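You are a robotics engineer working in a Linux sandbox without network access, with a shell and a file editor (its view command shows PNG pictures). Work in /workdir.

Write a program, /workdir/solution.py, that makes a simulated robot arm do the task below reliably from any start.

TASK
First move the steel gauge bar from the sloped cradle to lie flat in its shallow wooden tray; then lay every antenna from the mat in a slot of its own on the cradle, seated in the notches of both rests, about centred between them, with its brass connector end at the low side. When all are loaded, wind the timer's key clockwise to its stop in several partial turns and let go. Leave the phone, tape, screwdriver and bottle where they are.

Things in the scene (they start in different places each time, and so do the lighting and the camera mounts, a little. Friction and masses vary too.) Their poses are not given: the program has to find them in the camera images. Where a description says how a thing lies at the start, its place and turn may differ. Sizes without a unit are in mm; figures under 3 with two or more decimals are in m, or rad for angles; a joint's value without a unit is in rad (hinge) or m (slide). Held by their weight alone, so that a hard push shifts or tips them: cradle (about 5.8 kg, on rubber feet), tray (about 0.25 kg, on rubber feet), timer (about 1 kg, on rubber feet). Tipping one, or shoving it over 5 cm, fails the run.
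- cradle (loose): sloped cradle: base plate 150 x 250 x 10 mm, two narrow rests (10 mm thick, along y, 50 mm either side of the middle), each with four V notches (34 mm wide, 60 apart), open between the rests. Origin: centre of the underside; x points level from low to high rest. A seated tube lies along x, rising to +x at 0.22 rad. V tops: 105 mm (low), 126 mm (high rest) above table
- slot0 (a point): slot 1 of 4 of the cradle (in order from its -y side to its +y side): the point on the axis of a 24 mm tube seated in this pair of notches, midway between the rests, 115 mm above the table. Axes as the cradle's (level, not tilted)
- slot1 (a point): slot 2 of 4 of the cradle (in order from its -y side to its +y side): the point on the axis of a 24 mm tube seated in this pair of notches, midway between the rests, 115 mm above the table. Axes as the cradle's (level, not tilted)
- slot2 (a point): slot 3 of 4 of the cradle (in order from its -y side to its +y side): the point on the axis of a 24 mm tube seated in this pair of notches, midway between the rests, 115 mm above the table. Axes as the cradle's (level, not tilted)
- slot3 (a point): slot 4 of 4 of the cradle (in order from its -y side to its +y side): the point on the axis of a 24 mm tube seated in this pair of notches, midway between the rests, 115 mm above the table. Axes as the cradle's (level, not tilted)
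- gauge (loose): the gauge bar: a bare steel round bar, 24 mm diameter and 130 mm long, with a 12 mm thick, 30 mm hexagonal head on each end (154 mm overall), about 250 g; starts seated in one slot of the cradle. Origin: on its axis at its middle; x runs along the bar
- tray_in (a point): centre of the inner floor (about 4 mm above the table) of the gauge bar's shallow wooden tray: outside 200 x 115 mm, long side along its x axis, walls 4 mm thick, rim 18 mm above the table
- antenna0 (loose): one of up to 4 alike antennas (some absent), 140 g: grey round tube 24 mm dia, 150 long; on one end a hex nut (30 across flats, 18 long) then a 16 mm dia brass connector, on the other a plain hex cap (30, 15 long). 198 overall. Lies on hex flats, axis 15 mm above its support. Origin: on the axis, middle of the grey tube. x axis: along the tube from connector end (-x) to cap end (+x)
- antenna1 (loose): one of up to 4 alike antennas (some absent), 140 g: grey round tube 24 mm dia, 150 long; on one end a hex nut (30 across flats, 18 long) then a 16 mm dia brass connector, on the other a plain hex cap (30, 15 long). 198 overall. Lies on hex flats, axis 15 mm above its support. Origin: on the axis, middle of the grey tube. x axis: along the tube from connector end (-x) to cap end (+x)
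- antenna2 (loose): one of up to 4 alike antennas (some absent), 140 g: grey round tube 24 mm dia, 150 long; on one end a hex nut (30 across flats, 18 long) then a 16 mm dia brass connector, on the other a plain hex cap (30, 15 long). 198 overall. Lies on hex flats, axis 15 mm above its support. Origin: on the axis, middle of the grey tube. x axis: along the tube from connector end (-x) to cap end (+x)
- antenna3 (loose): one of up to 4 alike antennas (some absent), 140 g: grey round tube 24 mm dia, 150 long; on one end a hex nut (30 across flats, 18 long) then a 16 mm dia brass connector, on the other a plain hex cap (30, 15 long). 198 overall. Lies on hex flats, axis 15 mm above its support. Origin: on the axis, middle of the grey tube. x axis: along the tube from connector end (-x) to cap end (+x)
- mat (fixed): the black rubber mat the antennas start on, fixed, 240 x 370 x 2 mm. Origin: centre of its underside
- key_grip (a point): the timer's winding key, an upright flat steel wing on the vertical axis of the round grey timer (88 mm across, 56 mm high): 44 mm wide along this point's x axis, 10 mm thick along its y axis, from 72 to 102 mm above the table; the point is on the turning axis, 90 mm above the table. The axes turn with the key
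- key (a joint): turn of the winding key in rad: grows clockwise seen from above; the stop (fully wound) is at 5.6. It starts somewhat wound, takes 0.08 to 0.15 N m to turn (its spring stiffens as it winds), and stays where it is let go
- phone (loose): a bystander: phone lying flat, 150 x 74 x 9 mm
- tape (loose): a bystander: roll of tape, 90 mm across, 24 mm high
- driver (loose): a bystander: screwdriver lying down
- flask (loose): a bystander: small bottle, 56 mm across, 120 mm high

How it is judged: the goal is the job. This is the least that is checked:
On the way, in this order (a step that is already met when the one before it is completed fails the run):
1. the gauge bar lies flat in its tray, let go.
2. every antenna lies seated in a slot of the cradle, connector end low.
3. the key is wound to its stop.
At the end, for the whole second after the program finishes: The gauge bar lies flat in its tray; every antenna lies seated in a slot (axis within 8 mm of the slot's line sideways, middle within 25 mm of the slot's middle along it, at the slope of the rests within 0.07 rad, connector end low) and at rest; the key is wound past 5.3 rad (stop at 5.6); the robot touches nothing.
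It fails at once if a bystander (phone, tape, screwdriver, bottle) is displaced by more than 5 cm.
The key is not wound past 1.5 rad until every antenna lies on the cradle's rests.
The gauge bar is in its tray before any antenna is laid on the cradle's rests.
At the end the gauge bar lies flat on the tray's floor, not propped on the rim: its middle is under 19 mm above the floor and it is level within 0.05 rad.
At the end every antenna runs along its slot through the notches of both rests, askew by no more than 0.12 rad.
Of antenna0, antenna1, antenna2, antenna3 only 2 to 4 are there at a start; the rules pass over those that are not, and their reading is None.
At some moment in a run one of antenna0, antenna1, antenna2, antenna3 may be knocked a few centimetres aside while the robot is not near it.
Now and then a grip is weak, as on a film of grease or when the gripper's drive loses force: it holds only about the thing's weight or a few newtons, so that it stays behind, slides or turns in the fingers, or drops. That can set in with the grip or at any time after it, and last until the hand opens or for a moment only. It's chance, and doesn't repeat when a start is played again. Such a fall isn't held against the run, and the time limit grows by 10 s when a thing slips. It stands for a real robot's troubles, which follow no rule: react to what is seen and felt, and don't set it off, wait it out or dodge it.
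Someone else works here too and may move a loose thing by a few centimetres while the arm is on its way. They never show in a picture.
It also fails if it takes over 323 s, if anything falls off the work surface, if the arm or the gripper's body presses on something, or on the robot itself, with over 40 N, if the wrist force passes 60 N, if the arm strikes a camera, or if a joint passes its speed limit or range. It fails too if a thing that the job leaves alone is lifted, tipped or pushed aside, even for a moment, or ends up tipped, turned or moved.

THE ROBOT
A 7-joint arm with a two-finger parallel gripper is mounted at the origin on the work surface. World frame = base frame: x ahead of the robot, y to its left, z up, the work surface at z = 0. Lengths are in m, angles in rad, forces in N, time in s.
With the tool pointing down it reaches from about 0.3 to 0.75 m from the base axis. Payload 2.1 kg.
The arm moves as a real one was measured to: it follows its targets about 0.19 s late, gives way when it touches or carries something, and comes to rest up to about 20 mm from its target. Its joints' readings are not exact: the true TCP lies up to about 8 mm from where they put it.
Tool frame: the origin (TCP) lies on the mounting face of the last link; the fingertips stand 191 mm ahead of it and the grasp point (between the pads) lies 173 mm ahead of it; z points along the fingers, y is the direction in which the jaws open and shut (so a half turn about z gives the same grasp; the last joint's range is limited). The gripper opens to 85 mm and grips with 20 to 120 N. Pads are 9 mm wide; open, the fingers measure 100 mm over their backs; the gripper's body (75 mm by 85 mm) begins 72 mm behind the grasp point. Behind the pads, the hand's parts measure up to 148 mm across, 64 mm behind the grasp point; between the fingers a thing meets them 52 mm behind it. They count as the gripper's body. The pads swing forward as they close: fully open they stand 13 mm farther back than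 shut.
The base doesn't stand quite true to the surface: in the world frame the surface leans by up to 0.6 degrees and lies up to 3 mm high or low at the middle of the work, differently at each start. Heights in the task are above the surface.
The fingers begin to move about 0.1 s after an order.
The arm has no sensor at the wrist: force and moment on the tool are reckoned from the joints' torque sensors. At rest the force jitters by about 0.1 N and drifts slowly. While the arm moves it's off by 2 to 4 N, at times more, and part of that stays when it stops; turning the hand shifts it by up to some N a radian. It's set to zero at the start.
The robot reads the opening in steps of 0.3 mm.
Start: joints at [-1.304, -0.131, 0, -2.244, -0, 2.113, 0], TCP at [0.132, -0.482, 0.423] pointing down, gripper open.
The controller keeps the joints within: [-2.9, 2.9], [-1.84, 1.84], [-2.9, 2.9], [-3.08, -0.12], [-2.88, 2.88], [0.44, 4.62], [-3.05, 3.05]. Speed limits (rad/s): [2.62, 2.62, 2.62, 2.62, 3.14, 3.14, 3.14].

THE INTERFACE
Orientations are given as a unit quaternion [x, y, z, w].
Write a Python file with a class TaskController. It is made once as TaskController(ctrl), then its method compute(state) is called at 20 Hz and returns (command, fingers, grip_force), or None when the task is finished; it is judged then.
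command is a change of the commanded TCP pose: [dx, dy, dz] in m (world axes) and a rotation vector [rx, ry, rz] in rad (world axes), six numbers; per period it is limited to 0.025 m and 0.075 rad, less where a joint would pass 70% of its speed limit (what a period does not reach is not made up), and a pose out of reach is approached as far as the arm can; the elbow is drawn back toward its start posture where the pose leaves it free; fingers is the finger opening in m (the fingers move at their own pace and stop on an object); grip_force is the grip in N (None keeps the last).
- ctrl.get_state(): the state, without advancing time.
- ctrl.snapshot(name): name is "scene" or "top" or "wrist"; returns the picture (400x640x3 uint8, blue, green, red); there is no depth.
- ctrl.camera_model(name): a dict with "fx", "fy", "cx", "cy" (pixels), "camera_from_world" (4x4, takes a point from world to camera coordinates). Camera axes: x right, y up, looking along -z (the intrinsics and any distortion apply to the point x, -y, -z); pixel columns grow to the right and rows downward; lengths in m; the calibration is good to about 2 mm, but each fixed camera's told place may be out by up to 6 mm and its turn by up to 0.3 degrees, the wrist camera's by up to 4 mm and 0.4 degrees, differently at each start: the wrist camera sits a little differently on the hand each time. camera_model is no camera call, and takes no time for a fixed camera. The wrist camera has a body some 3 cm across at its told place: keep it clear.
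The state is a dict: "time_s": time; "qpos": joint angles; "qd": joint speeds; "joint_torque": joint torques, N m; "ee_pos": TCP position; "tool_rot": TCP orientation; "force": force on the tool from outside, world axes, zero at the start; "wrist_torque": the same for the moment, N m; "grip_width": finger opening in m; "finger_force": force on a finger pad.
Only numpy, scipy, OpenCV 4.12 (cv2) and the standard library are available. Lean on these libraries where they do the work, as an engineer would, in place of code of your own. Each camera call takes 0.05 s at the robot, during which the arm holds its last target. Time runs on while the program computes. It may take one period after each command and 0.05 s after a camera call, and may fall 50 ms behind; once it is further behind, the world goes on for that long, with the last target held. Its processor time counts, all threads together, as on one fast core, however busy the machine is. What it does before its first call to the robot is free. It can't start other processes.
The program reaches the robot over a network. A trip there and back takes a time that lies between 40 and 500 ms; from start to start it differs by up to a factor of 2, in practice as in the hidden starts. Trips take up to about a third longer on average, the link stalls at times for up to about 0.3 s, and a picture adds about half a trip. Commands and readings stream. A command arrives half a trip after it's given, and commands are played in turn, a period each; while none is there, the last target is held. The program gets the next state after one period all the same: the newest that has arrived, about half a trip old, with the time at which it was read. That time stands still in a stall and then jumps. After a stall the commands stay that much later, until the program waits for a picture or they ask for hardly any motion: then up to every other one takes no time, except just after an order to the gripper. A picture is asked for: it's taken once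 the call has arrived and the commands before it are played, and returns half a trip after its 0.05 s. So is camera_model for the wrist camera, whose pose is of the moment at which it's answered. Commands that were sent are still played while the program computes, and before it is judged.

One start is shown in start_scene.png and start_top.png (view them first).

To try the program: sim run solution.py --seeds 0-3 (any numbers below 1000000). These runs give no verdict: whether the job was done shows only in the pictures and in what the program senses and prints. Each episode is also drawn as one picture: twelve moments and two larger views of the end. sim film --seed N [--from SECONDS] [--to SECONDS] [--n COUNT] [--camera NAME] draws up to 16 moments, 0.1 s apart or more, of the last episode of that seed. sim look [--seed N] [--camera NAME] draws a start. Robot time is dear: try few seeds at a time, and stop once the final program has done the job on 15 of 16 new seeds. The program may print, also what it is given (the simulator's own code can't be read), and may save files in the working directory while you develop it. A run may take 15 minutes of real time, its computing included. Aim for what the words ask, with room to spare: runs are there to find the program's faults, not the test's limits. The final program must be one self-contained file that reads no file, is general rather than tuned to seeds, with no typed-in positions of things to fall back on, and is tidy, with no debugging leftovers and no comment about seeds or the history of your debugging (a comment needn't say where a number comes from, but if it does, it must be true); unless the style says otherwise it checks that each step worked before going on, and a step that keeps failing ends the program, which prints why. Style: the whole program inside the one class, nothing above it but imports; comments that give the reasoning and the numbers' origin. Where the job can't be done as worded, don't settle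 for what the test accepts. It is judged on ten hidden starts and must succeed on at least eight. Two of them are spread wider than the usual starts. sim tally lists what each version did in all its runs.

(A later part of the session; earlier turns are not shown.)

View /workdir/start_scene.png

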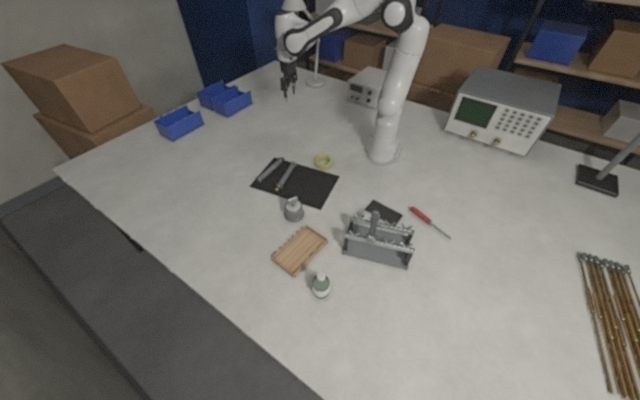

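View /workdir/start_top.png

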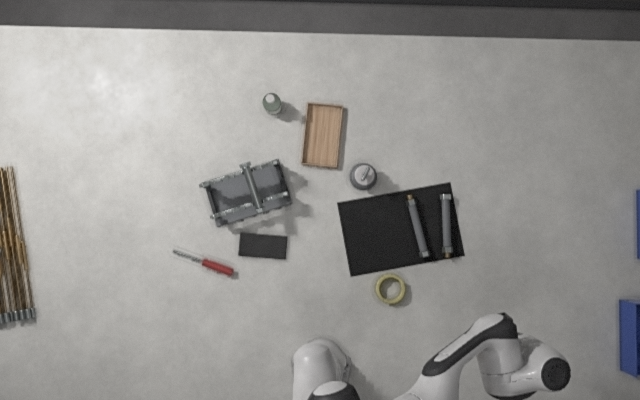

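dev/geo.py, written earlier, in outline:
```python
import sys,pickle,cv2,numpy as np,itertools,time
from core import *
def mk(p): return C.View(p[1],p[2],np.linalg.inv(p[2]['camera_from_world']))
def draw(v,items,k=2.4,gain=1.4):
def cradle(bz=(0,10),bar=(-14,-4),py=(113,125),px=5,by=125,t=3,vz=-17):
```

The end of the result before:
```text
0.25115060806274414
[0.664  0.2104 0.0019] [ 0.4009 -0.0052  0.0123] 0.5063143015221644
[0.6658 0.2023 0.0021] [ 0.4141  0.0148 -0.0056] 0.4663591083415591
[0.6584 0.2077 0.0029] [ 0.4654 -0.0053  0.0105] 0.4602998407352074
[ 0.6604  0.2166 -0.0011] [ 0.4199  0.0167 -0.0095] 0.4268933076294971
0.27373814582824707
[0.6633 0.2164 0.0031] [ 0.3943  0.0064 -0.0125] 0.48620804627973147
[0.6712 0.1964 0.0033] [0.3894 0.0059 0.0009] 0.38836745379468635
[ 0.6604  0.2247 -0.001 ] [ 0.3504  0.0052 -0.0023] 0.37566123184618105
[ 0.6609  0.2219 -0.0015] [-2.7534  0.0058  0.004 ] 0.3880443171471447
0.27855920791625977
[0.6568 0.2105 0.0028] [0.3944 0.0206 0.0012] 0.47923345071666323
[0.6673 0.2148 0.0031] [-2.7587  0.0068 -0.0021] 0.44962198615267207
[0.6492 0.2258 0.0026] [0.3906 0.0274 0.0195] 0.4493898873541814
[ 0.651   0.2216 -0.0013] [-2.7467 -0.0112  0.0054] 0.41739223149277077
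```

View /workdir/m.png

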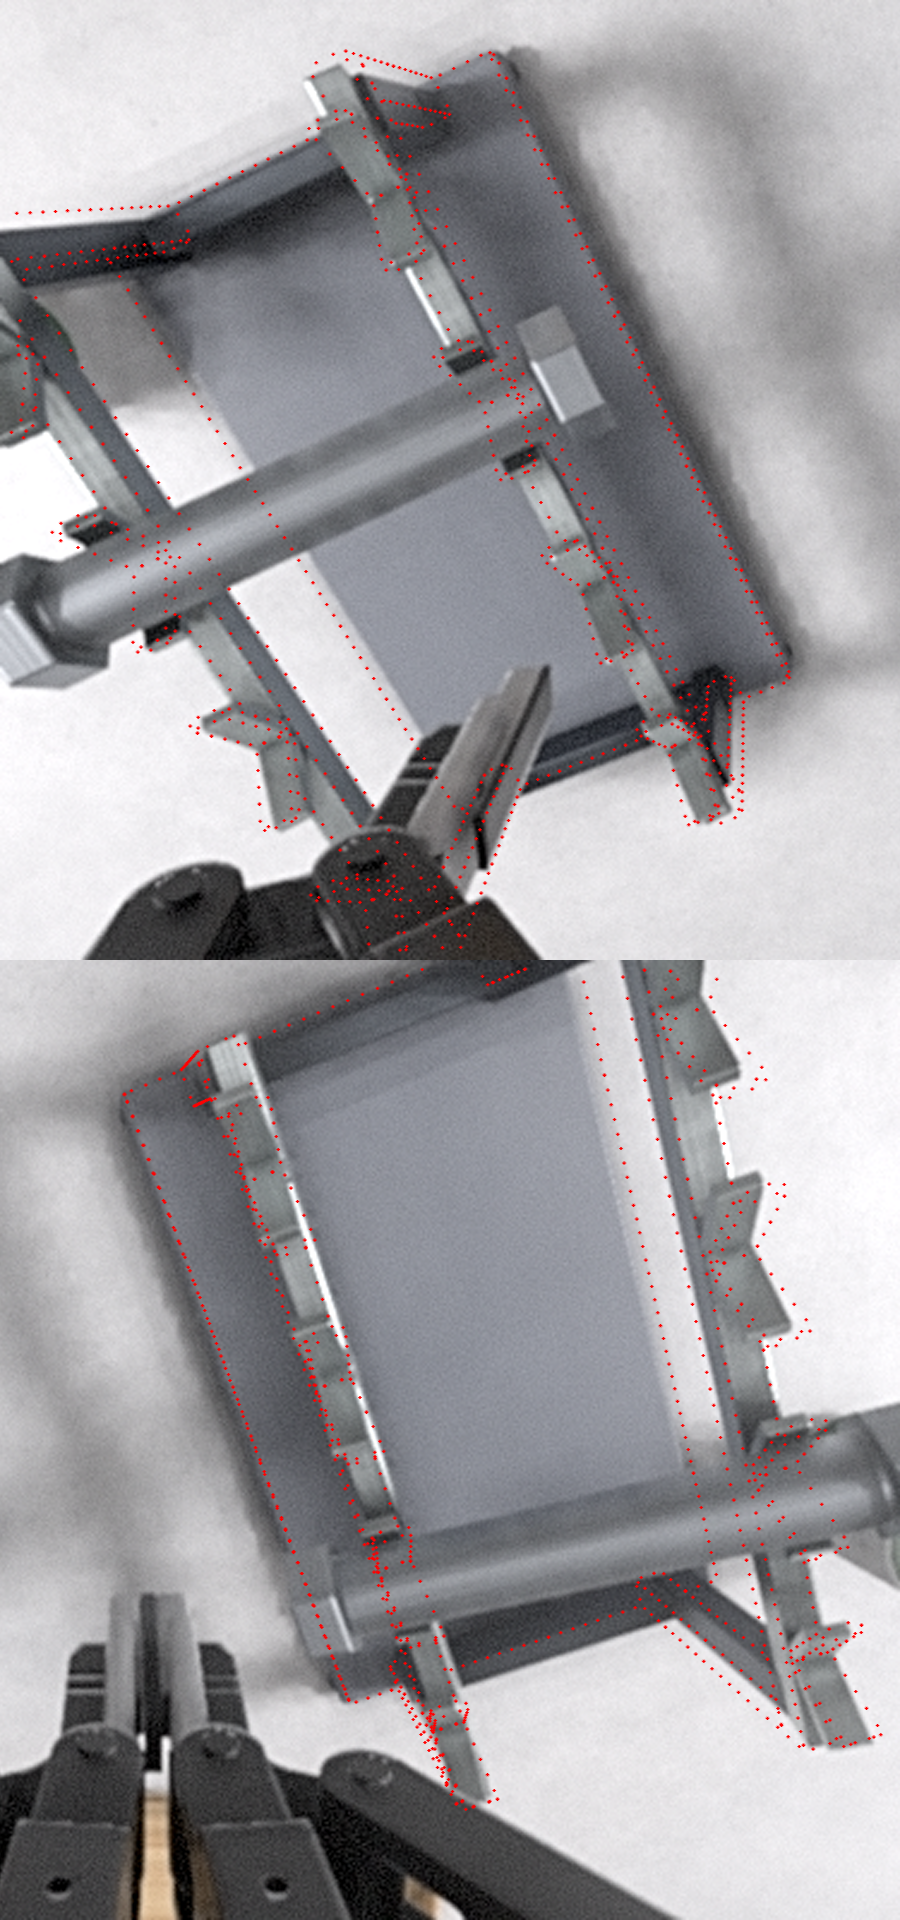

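```bash
cd /workdir; cat > dev/geo2.py <<'E'
import sys;sys.path.insert(0,'dev')
from geo import *
def hand(st):
    T=np.eye(4);T[:3,:3]=Rotation.from_quat(st['tool_rot']).as_matrix();T[:3,3]=st['ee_pos']
    return T@C.pose((0,0,.173),roll=np.pi)
def pads(w,sw,L=36,t=1.5): return C.Shape([C.box((-4.5,4.5),(s*w/2,s*(w/2+t)),(-18+sw,-18+sw+L)) for s in(-1,1)],.001)
def fing(w,sw): return C.Shape([C.box((-4.5,4.5),(s*(w/2+1.5),s*(w/2+7)),(-17+sw,25+sw)) for s in(-1,1)],.001)
if __name__=='__main__':
  out=[]
  a=np.arange(-.006,.0061,.001);G=np.array([(x,y,0) for x in a for y in a])
  for i in range(12):
    d=pickle.load(open(f'data/snap_{i}.pkl','rb'));row=[]
    for p,sw in((d[1],13),(d[2],0)):
        H=hand(p[3]);w=p[3]['grip_width']*1000
        v=C.View(p[1],p[2],np.linalg.inv(H)@np.linalg.inv(p[2]['camera_from_world']),[(fing(w,sw),np.eye(4))])
        sh=pads(w,sw)
        res=[c.refine([v],sh,q,(.004,.004,.004,1e-4,1e-4,1e-4),(3,2,2)) for q in itertools.islice(v.search(sh,[C.pose((0,0,z)) for z in(0,-.002,.002,-.004,.004)],G,.001),4)]
        q,s=max(res,key=lambda r:r[1]);print(i,w,q[:3,3]*1e3,round(s,2),end=' | ')
        row.append(draw(v,[(sh,q)],3)[750:1100,600:1350])
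    print();out.append(np.hstack(row))
  cv2.imwrite('m.png',np.vstack([out[0],out[1],out[2],out[7]]))
E
python3 dev/geo2.py
```

View /workdir/m.png

```text
0 85.536 [3.3755 0.9721 3.9645] 0.88 | 0 0.0 [4.1259 1.7835 3.3381] 0.9 | 
1 85.536 [ 2.7226 -2.6354  2.4052] 0.84 | 1 0.0 [ 5.5105 -3.7845  4.709 ] 0.87 | 
2 85.536 [2.934 0.862 3.887] 0.9 | 2 0.0 [ 4.2956 -0.5689  0.5267] 0.83 | 
3 85.536 [ 0.9735 -0.0913  4.1492] 0.87 | 3 0.0 [ 1.8744 -2.7317  0.0968] 0.95 | 
4 85.536 [ 0.4332 -0.0477  3.4627] 0.87 | 4 0.0 [-2.59   -1.2785  4.7485] 0.82 | 
5 85.536 [-1.7432  0.8503  1.2159] 0.89 | 5 0.0 [ 2.8213 -1.1657 -0.2768] 0.85 | 
6 85.536 [1.1241 1.1587 4.9284] 0.89 | 6 0.0 [1.6303 1.7832 4.0132] 0.89 | 
7 85.536 [ 1.1595 -1.217   3.6225] 0.87 | 7 0.0 [7.0911 2.1034 1.3149] 0.83 | 
8 85.536 [ 0.79   -1.1269  4.1798] 0.86 | 8 0.0 [ 5.2713 -1.5542  4.6809] 0.82 | 
9 85.536 [1.4378 1.3078 4.1826] 0.81 | 9 0.0 [ 3.254   0.5426 -2.1367] 0.81 | 
10 85.536 [ 2.9458 -3.0442  1.1257] 0.88 | 10 0.0 [ 6.3545 -5.1388  2.185 ] 0.6 | 
11 85.536 [4.2789 1.0534 3.1351] 0.9 | 11 0.0 [ 5.0098 -0.9936 -3.3847] 0.88 |
```

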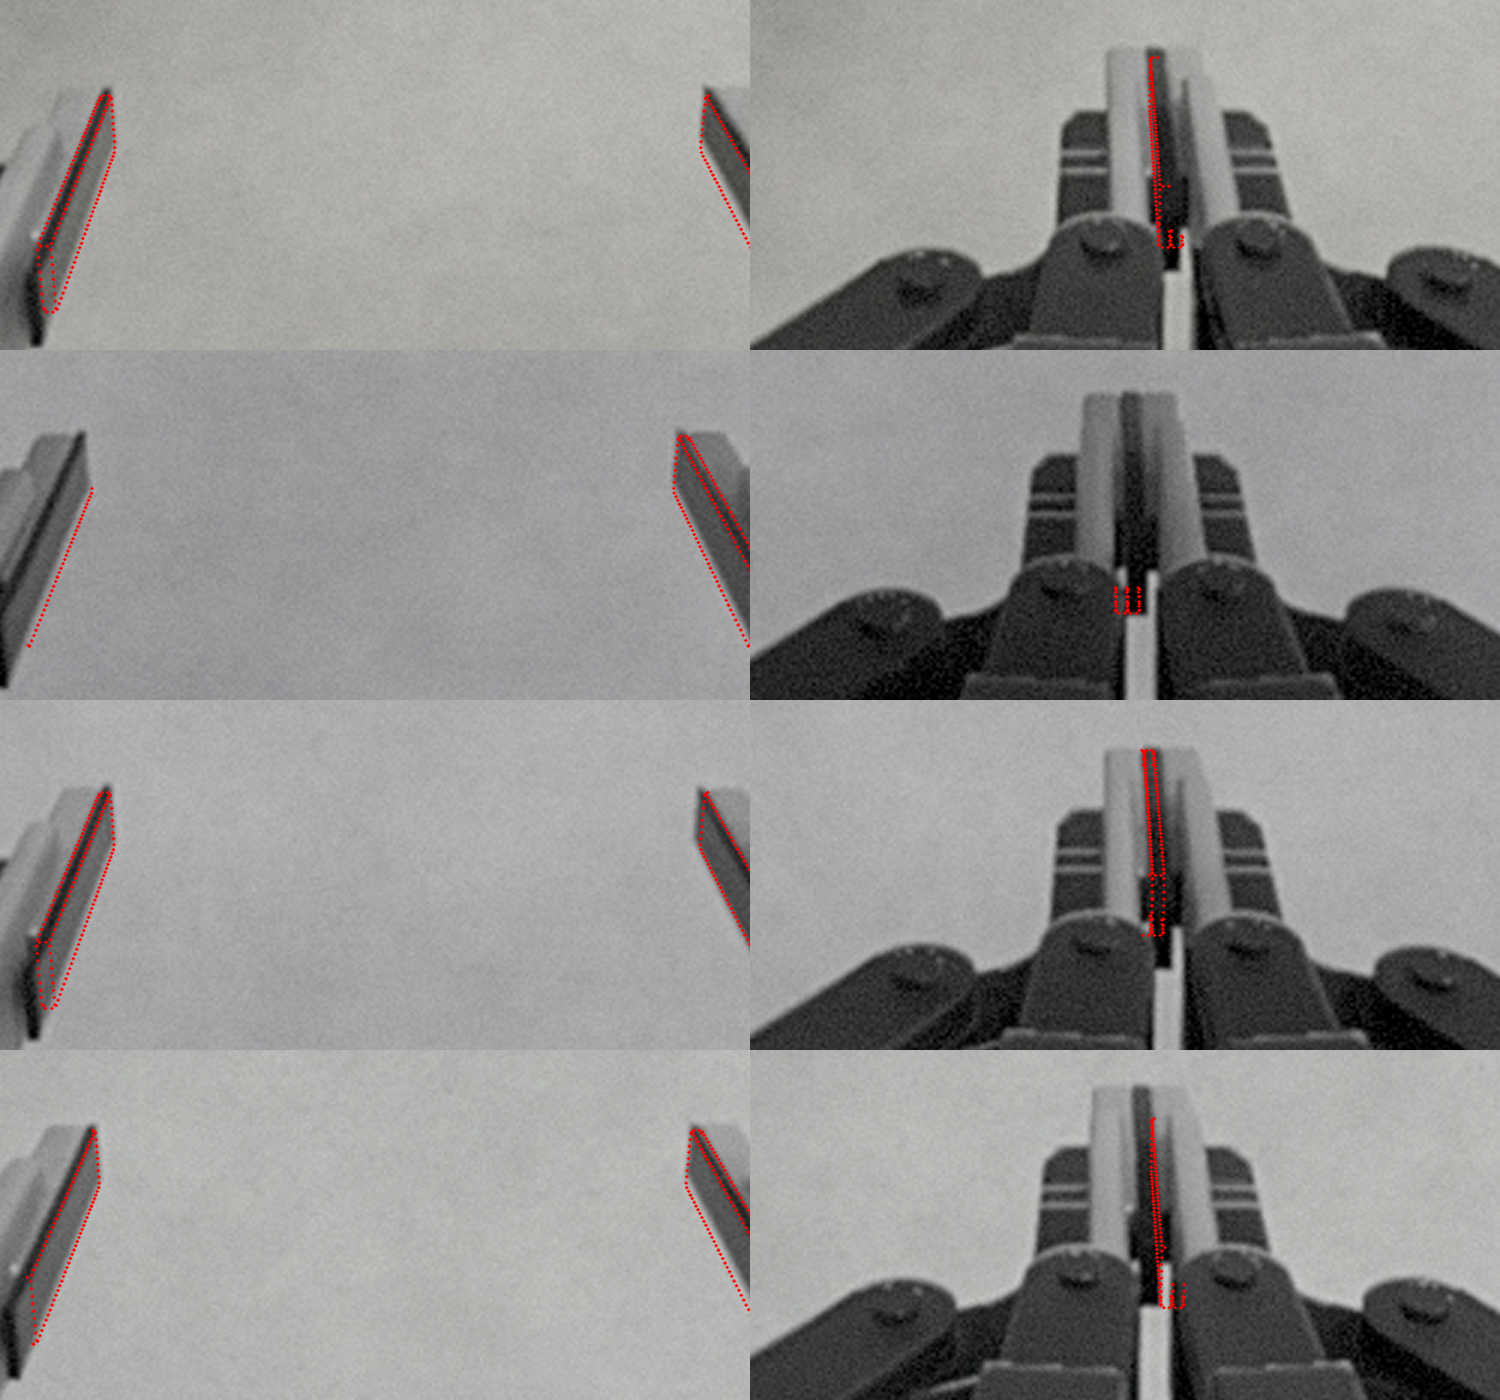

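```bash
cd /workdir; cat > dev/geo3.py <<'E'
import sys;sys.path.insert(0,'dev')
from geo2 import *
a=np.arange(-.006,.0061,.001);G=np.array([(x,y,0) for x in a for y in a])
V=[]
for i in range(12):
    p=pickle.load(open(f'data/snap_{i}.pkl','rb'))[1]
    V.append(C.View(p[1],p[2],np.linalg.inv(hand(p[3]))@np.linalg.inv(p[2]['camera_from_world'])))
def pads(w,L,h,t=.5): return C.Shape([C.box((-h,h),(s*w/2,s*(w/2+t)),(-5,-5+L)) for s in(-1,1)],.001)
for w,L,h in((85.5,40,4.5),(87,40,4.5),(87,42,4.5),(87,40,4.2),(87,40,4.8),(87,38,4.5)):
    sh=pads(w,L,h);r=[];out=[]
    for v in V:
        res=[c.refine([v],sh,q,(.004,.004,.004,1e-4,1e-4,1e-4),(3,2,2,2)) for q in itertools.islice(v.search(sh,[C.pose((0,0,z)) for z in(0,-.002,.002,-.004,.004)],G,.001),4)]
        q,s=max(res,key=lambda r:r[1]);r.append([*(q[:3,3]*1e3),s]);out.append(draw(v,[(sh,q)],3)[780:1120,580:1400])
    r=np.array(r);print(w,L,h,r.mean(0),r.std(0))
    if (w,L,h)==(87,40,4.5): print(r);cv2.imwrite('m.png',np.vstack([np.hstack(out[i:i+2]) for i in(0,2,4)]))
E
python3 dev/geo3.py
```

View /workdir/m.png

```text
85.5 40 4.5 [ 0.2224 -0.1953  3.9534  0.9147] [1.6472 1.4997 1.2028 0.0153]
87 40 4.5 [ 1.5791 -0.0349  2.0772  0.9241] [1.8408 1.4639 1.6007 0.012 ]
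[[ 2.6293  1.1627  3.4643  0.9349]
 [ 2.1321 -2.8338  2.2199  0.9046]
 [ 4.7262  1.0011  1.0967  0.9279]
 [ 0.3166  0.0377  4.1537  0.9324]
 [-0.0651  0.0196 -0.7427  0.9158]
 [-2.2293  0.853   0.1371  0.9281]
 [ 0.5835  1.2037  3.8664  0.9139]
 [ 0.6855 -1.0681  3.6277  0.9384]
 [ 2.7416 -0.9631  2.2227  0.925 ]
 [ 0.7241  1.7278  3.3508  0.9006]
 [ 2.9132 -2.6369  0.0166  0.9327]
 [ 3.7916  1.0772  1.5134  0.9351]]
87 42 4.5 [ 1.952  -0.0391  0.6216  0.9195] [2.0648 1.3978 1.7561 0.0116]
87 40 4.2 [ 1.6877 -0.0124  2.3312  0.9305] [1.8866 1.3321 1.4133 0.0121]
87 40 4.8 [ 1.411  -0.1312  2.4298  0.9206] [1.6677 1.4589 1.6156 0.0144]
87 38 4.5 [ 1.7917 -0.0327  3.8503  0.9065] [1.8905 1.4031 1.3907 0.0203]
```

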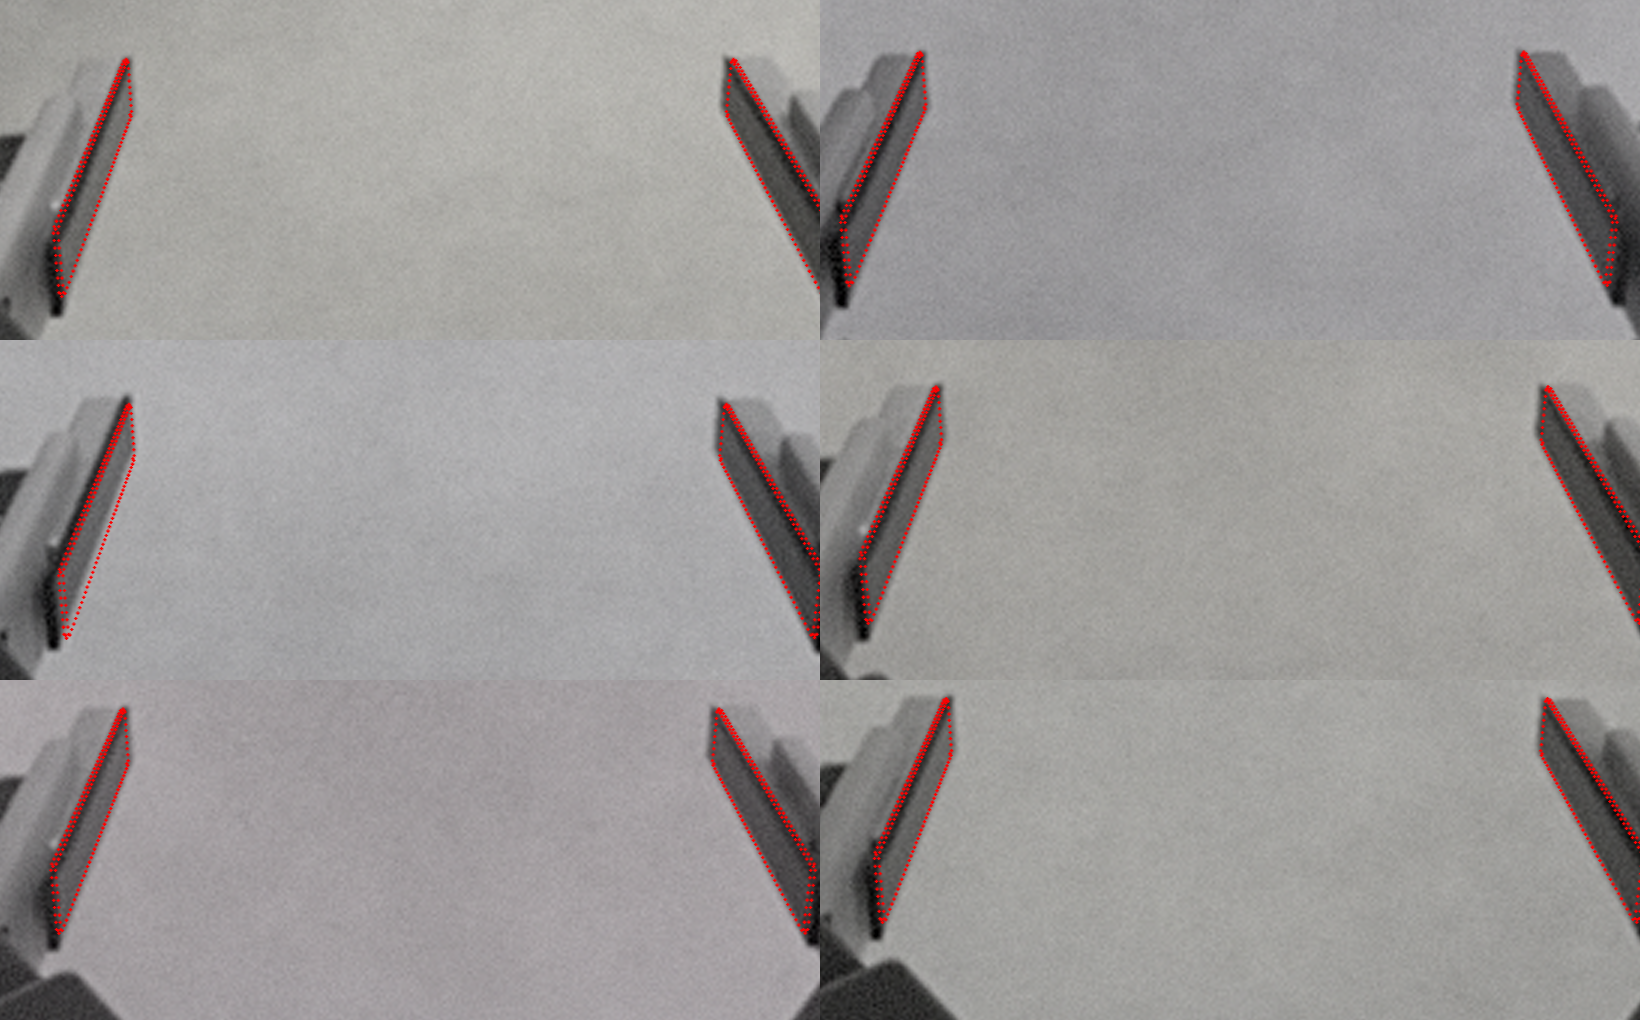

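```bash
cd /workdir; cat > dev/geo3.py <<'E'
import sys;sys.path.insert(0,'dev')
from geo2 import *
a=np.arange(-.006,.0061,.001);G=np.array([(x,y,0) for x in a for y in a])
V=[]
for i in range(12):
    p=pickle.load(open(f'data/snap_{i}.pkl','rb'))[1]
    V.append(C.View(p[1],p[2],np.linalg.inv(hand(p[3]))@np.linalg.inv(p[2]['camera_from_world'])))
def pads(w,tip,L=40,h=4.5,t=1.5):
    s=C.Shape([C.box((-h,h),(s*w/2,s*(w/2+t)),(tip,tip+L)) for s in(-1,1)],.0005)
    p=s.points*1000;k=(np.abs(p[:,1])<w/2+.01)&((p[:,0]>h-.01)|(p[:,2]<tip+.01))
    s.points,s.tangents,s.sides=s.points[k],s.tangents[k],s.sides[k];return s
for w,tip in((85.5,-5),(86.5,-5),(87,-5),(87,-4)):
    sh=pads(w,tip);r=[];out=[]
    for v in V:
        res=[c.refine([v],sh,q,(.01,.01,.01,1e-4,1e-4,1e-4),(3,2,2,2)) for q in itertools.islice(v.search(sh,[C.pose((0,0,z)) for z in(0,-.002,.002,-.004,.004)],G,.001),4)]
        q,s=max(res,key=lambda r:r[1]);r.append([*(q[:3,3]*1e3),s]);out.append(draw(v,[(sh,q)],3)[780:1120,580:1400])
    r=np.array(r);print(w,tip,r.mean(0),r.std(0))
    if (w,tip)==(86.5,-5): print(r);cv2.imwrite('m.png',np.vstack([np.hstack(out[i:i+2]) for i in(0,2,4)]))
E
python3 dev/geo3.py
```

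View /workdir/m.png

```text
85.5 -5 [ 0.1534 -0.1315  2.4568  0.9573] [1.659  1.4426 1.5832 0.0054]
86.5 -5 [ 1.1979 -0.0573  0.6481  0.9591] [1.6785 1.4588 1.5964 0.0057]
[[ 2.4262  1.2495  1.5048  0.9506]
 [ 1.9438 -2.7863  1.2243  0.9602]
 [ 3.4535  0.4935  0.2826  0.9659]
 [ 0.1558  0.1506  2.151   0.9544]
 [-0.215   0.1106 -2.6327  0.9547]
 [-2.4704  0.9115 -1.1623  0.9575]
 [ 0.4604  1.3113  3.2617  0.9685]
 [ 0.5301 -0.9488  1.4683  0.9602]
 [ 1.3475 -1.4627  1.5816  0.9538]
 [ 0.3449  1.6346  1.5319  0.9537]
 [ 2.7709 -2.5191 -1.0329  0.9637]
 [ 3.6271  1.1681 -0.4006  0.9667]]
87 -5 [ 1.7202 -0.0204 -0.2826  0.96  ] [1.6878 1.4676 1.6364 0.0057]
87 -4 [ 1.7198 -0.0212 -1.2234  0.9604] [1.6885 1.4672 1.6229 0.0054]
```

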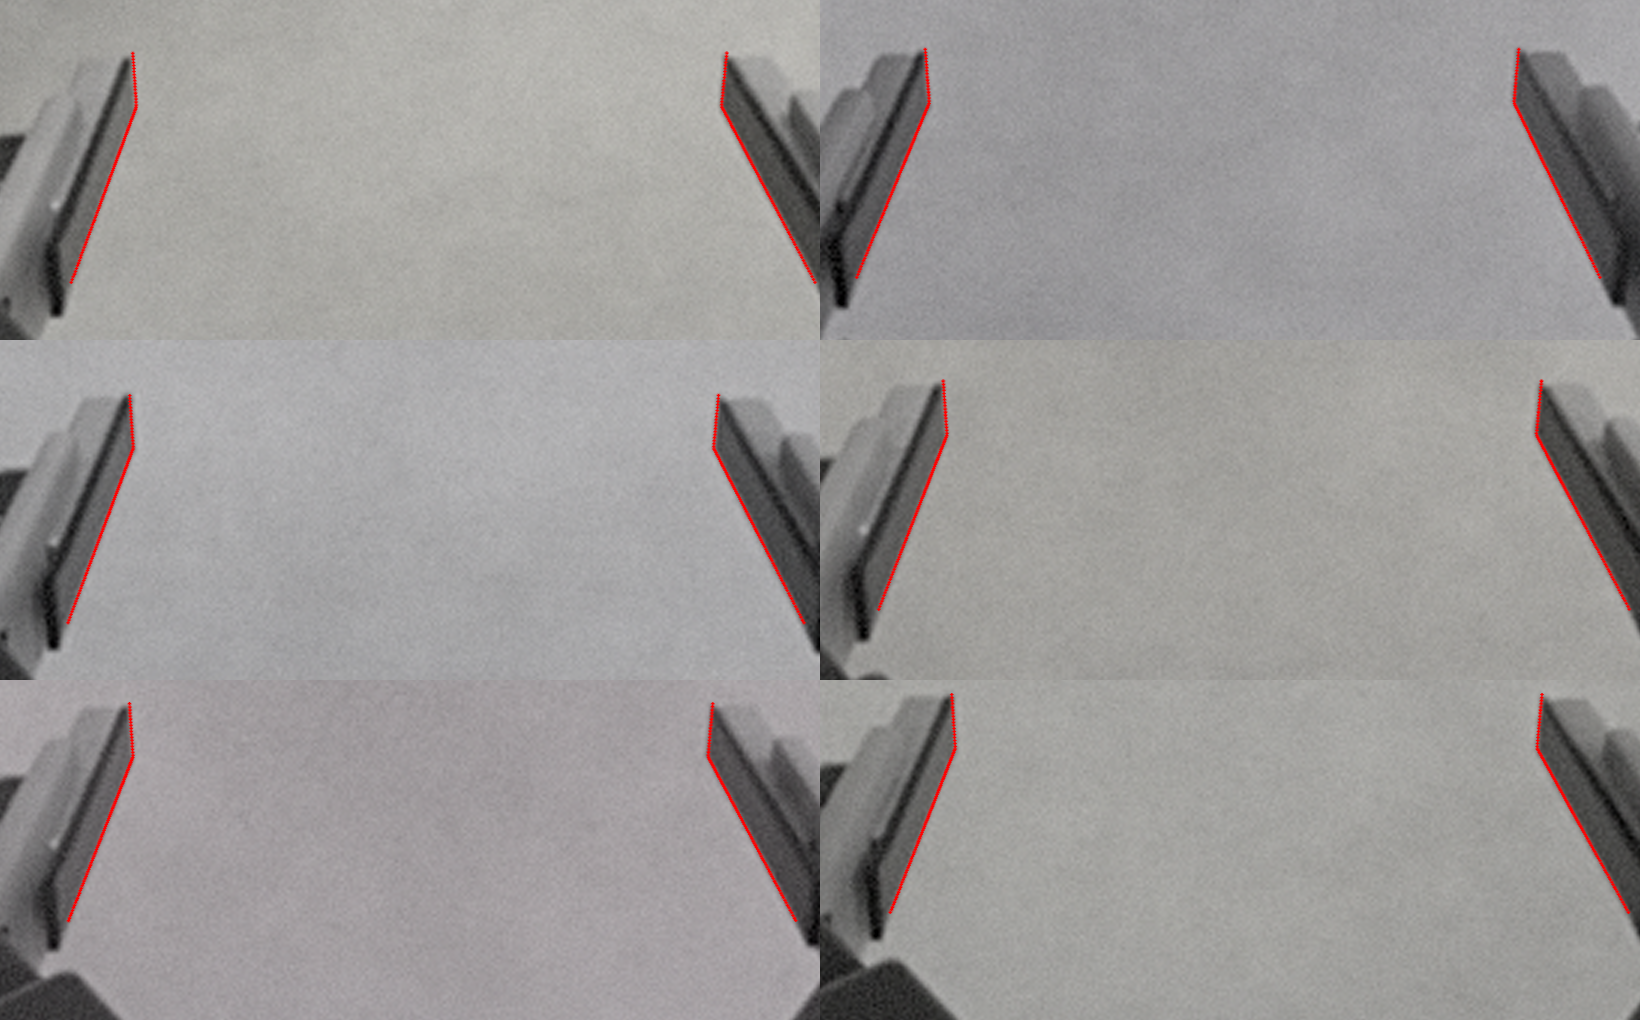

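```bash
cd /workdir; cat > dev/motion.py <<'E'

    # ------------------------------------------------------------------ motion
    def hand(self):
        """Measured hand frame: origin at the grasp point, x along a held bar, z back up the fingers."""
        tool = np.eye(4)
        tool[:3, :3], tool[:3, 3] = Rotation.from_quat(self.state["tool_rot"]).as_matrix(), self.state["ee_pos"]
        return tool @ self.tool_to_hand

    def error(self):
        """Measured minus wanted hand pose: position, then rotation vector."""
        hand, wanted = self.hand(), self.pose(self.goal[:3], *self.goal[3:])
        return np.r_[hand[:3, 3] - wanted[:3, 3], Rotation.from_matrix(hand[:3, :3] @ wanted[:3, :3].T).as_rotvec()]

    def tick(self, servo=(0, 0, 0, 0, 0, 0)):
        """One period: trim the chosen axes towards the goal and command the trimmed goal."""
        if self.state["time_s"] > self.last_reading:
            on_its_way = self.trim - self.trims[-self.lag]
            self.trim = self.trim - 0.25 * np.array(servo) * (self.error() + on_its_way)
            self.trim = np.clip(self.trim, -self.TRIM_LIMIT, self.TRIM_LIMIT)
        self.last_reading = self.state["time_s"]
        self.trims.append(self.trim)
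        target = self.pose(self.goal[:3] + self.trim[:3], *self.goal[3:])
        target[:3, :3] = Rotation.from_rotvec(self.trim[3:]).as_matrix() @ target[:3, :3]
        target = target @ np.linalg.inv(self.tool_to_hand)
        shift = target[:3, 3] - self.sent[:3, 3]
        turn = Rotation.from_matrix(target[:3, :3] @ self.sent[:3, :3].T).as_rotvec()
        share = 1 / max(1, np.linalg.norm(shift) / 0.0245, np.linalg.norm(turn) / 0.074)
        self.sent[:3, 3] += share * shift
        self.sent[:3, :3] = Rotation.from_rotvec(share * turn).as_matrix() @ self.sent[:3, :3]
        yield np.r_[shift, turn] * share, self.opening, self.grip

    def wait(self, seconds, servo=(0, 0, 0, 0, 0, 0)):
        for _ in range(round(seconds * 20)):
            yield from self.tick(servo)

    def path(self, goal, speed, turn_rate):
        def polar(g):
            return np.r_[np.hypot(g[0], g[1]), np.arctan2(g[1], g[0]), g[2:]]
        start, change = polar(self.goal), polar(goal) - polar(self.goal)
        length = np.linalg.norm([change[0], change[1] * (start[0] + max(change[0], 0)), change[2]])
        cruise = max(length / speed + 0.173 * abs(change[4]) / 0.35, np.linalg.norm(change[3:]) / turn_rate,
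                     abs(change[1] - change[3]) / 1.7)
        steps = max(int(np.ceil(cruise * 20)), 1)
        ramp = int(np.clip(speed * 25, 3, 9))
        shares = np.cumsum(np.convolve(np.ones(steps), np.ones(ramp))) / (steps * ramp)
        for share in shares:
            radius, bearing, *rest = start + share * change
            yield np.array([radius * np.cos(bearing), radius * np.sin(bearing), *rest])

    def move(self, goal, speed=0.35, turn_rate=1.35, servo=(0, 0, 0, 0, 0, 0)):
        for self.goal in self.path(np.array(goal, float), speed, turn_rate):
            yield from self.tick(servo)

    def settle(self, tolerance=0.002, patience=1.5):
        yield from self.wait(self.lag / 20)
        for _ in range(round(patience * 20)):
            error = self.error()
            if np.linalg.norm(error[:3]) < tolerance and np.linalg.norm(error[3:]) < 8 * tolerance:
                break
            yield from self.tick((1, 1, 1, 1, 1, 1))
E
cat > dev/exp1.py <<'E'

    TRIM_LIMIT=np.array([.03]*3+[.1]*3)
    def __init__(s,ctrl):
        from collections import deque
        s.ctrl=ctrl;s.state=ctrl.get_state();s.tool_to_hand=s.pose((0,0,.173),roll=np.pi)
        H=s.hand();s.sent=H@np.linalg.inv(s.tool_to_hand);s.goal=np.r_[H[:3,3],np.arctan2(H[1,0],H[0,0]),0]
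        s.trim=np.zeros(6);s.lag=8;s.trims=deque([s.trim]*30,30);s.last_reading=0;s.opening=.085;s.grip=60
        s.log=[];s.pics=[];s.gen=s.run()
    def snap(s,n='wrist'):
        im=s.ctrl.snapshot(n);m=s.ctrl.camera_model(n);s.state=s.ctrl.get_state();s.pics.append((n,im,m,dict(s.state)))
        print(len(s.pics)-1,round(s.state['time_s'],2),np.round(s.error()*1e3,1),np.round(s.trim*1e3,1),np.round(s.state['qpos'],2))
    def compute(s,st):
        s.state=st;r=next(s.gen,None);s.log.append((dict(st),s.goal.copy(),s.trim.copy()))
        if r is None:
            import pickle;pickle.dump((s.log,s.pics),open('/workdir/data/%s.pkl'%s.NAME,'wb'))
        return r
E
cat > dev/exp1b.py <<'E'
    NAME='ex_1'
    def run(s):
        s.snap('top');s.snap()
        for g in [(.43,.13,.2,0,0),(.43,.13,.14,0,0),(.43,.13,.14,1.6,0),(.43,.13,.14,2.9,0),(.43,.13,.14,-1.6,0),(.47,.14,.17,0.4,.7),(.6,.18,.2,.4,0),(.64,.2,.22,.4,.22),(.6,.18,.19,.4,.7),(.63,.12,.2,1.97,.6),(.68,.22,.22,-2.6,0),(.65,.2,.22,-1.17,0.3)]:
            yield from s.move(g); yield from s.settle(.001,2); yield from s.wait(.3); s.snap()
E
cat dev/core.py dev/motion.py dev/exp1.py dev/exp1b.py > dev/run.py; sim run dev/run.py --seeds 1
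python3 -c "
import pickle,cv2,numpy as np
log,p=pickle.load(open('data/ex_1.pkl','rb'));ims=[cv2.convertScaleAbs(x[1],alpha=1.3) for x in p[2:]]
cv2.imwrite('m.png',np.vstack([np.hstack(ims[i:i+3]) for i in (0,3,6,9)]))"
```

View /workdir/m.png

```text
seed 1: ran (56.18 s)
  peaks (forces smoothed over 0.04 s; joint_speed as a share of its limit): {'wrist_N': 2.79, 'joint_speed': 0.72}; upsets: ['antenna2 knocked at 38.8 s']
  printed:
    0 0.14 [-0.  -0.   0.   5.8  1.6 -0. ] [0. 0. 0. 0. 0. 0.] [-1.3  -0.12 -0.   -2.24 -0.    2.11  0.  ]
    1 0.41 [ 0.  -0.   0.   5.8  1.6 -0. ] [0. 0. 0. 0. 0. 0.] [-1.3  -0.12  0.   -2.24 -0.    2.11  0.  ]
    2 4.98 [-0.2 -0.5  0.3 -1.9  0.4  0.7] [ -2.8  -3.1   1.7 -11.9 -23.2 -14. ] [ 0.   -0.23  0.29 -2.47  0.08  2.25  0.23]
    3 7.71 [ 0.8  0.3 -0.4  1.7 -5.3  0.1] [  3.7   0.9   0.4  -6.7  -5.3 -13.4] [ 0.16 -0.11  0.13 -2.54  0.02  2.44  0.28]
    4 11.83 [ 0.3  0.5 -0.3  0.5 -1.2 -0. ] [  1.9  -3.4   2.3 -14.6   7.6  16.8] [ 0.29 -0.11  0.   -2.54  0.    2.43 -1.31]
    5 16.16 [-0.9 -0.5 -0.  -5.7  5.2  5.2] [  5.    1.3   2.8   5.3 -14.2   5.5] [ 0.34 -0.11 -0.04 -2.53 -0.01  2.42 -2.6 ]
    6 22.82 [ 1.   1.   0.6  3.4 -0.4 -1.4] [ -1.9   4.    0.1  16.9  -4.4 -21.9] [ 0.23 -0.11  0.07 -2.53  0.02  2.43  1.88]
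    7 27.75 [  -0.3    0.2    1.1    1.8   -4.8 -134.2] [ -3.6  -7.9   1.7   0.8 -74.5 100. ] [ 1.05 -0.24 -0.96 -2.62 -2.18  3.09  1.92]
    8 31.82 [  -2.8    1.1   -0.6    5.8 -171.6 -107. ] [ 30.    4.4  27.2  45.9 100.  100. ] [ 0.68  0.19 -0.38 -2.05  0.02  2.39  0.  ]
    9 35.4 [  -8.2   -0.     0.2    0.5 -126.5 -132.9] [ 30.    5.7  12.    7.2 100.  100. ] [ 0.46  0.17 -0.14 -2.07 -0.06  2.58  0.1 ]
    10 39.12 [ -17.    -0.5    0.4    0.2  -69.3 -160.6] [  30.     8.2   -3.  -100.   100.   100. ] [ 0.52  0.1  -0.1  -2.57  0.45  3.46 -0.3 ]
    11 43.65 [-2.680e+01  8.320e+01  6.000e-01  1.381e+02  8.000e-01 -8.081e+02] [  30.   -30.    22.9 -100.   -12.9  100. ] [-1.17  0.73  1.38 -2.27 -0.16  2.8  -1.  ]
    12 50.42 [-126.7  -41.3  -65.3 -194.2  130.2  207.8] [  30.   30.   30.  100. -100. -100.] [ 0.87  0.4  -0.55 -1.86  0.05  2.03  2.7 ]
    13 54.83 [ -52.9  -27.3  -49.5 -169.3  -75.   228.3] [  30.   30.   30.  100.  100. -100.] [ 0.65  0.28 -0.22 -2.   -0.56  2.28  1.74]
seed 1 drawn, picture: /workdir/pics/film_14_1.png
1 run
```

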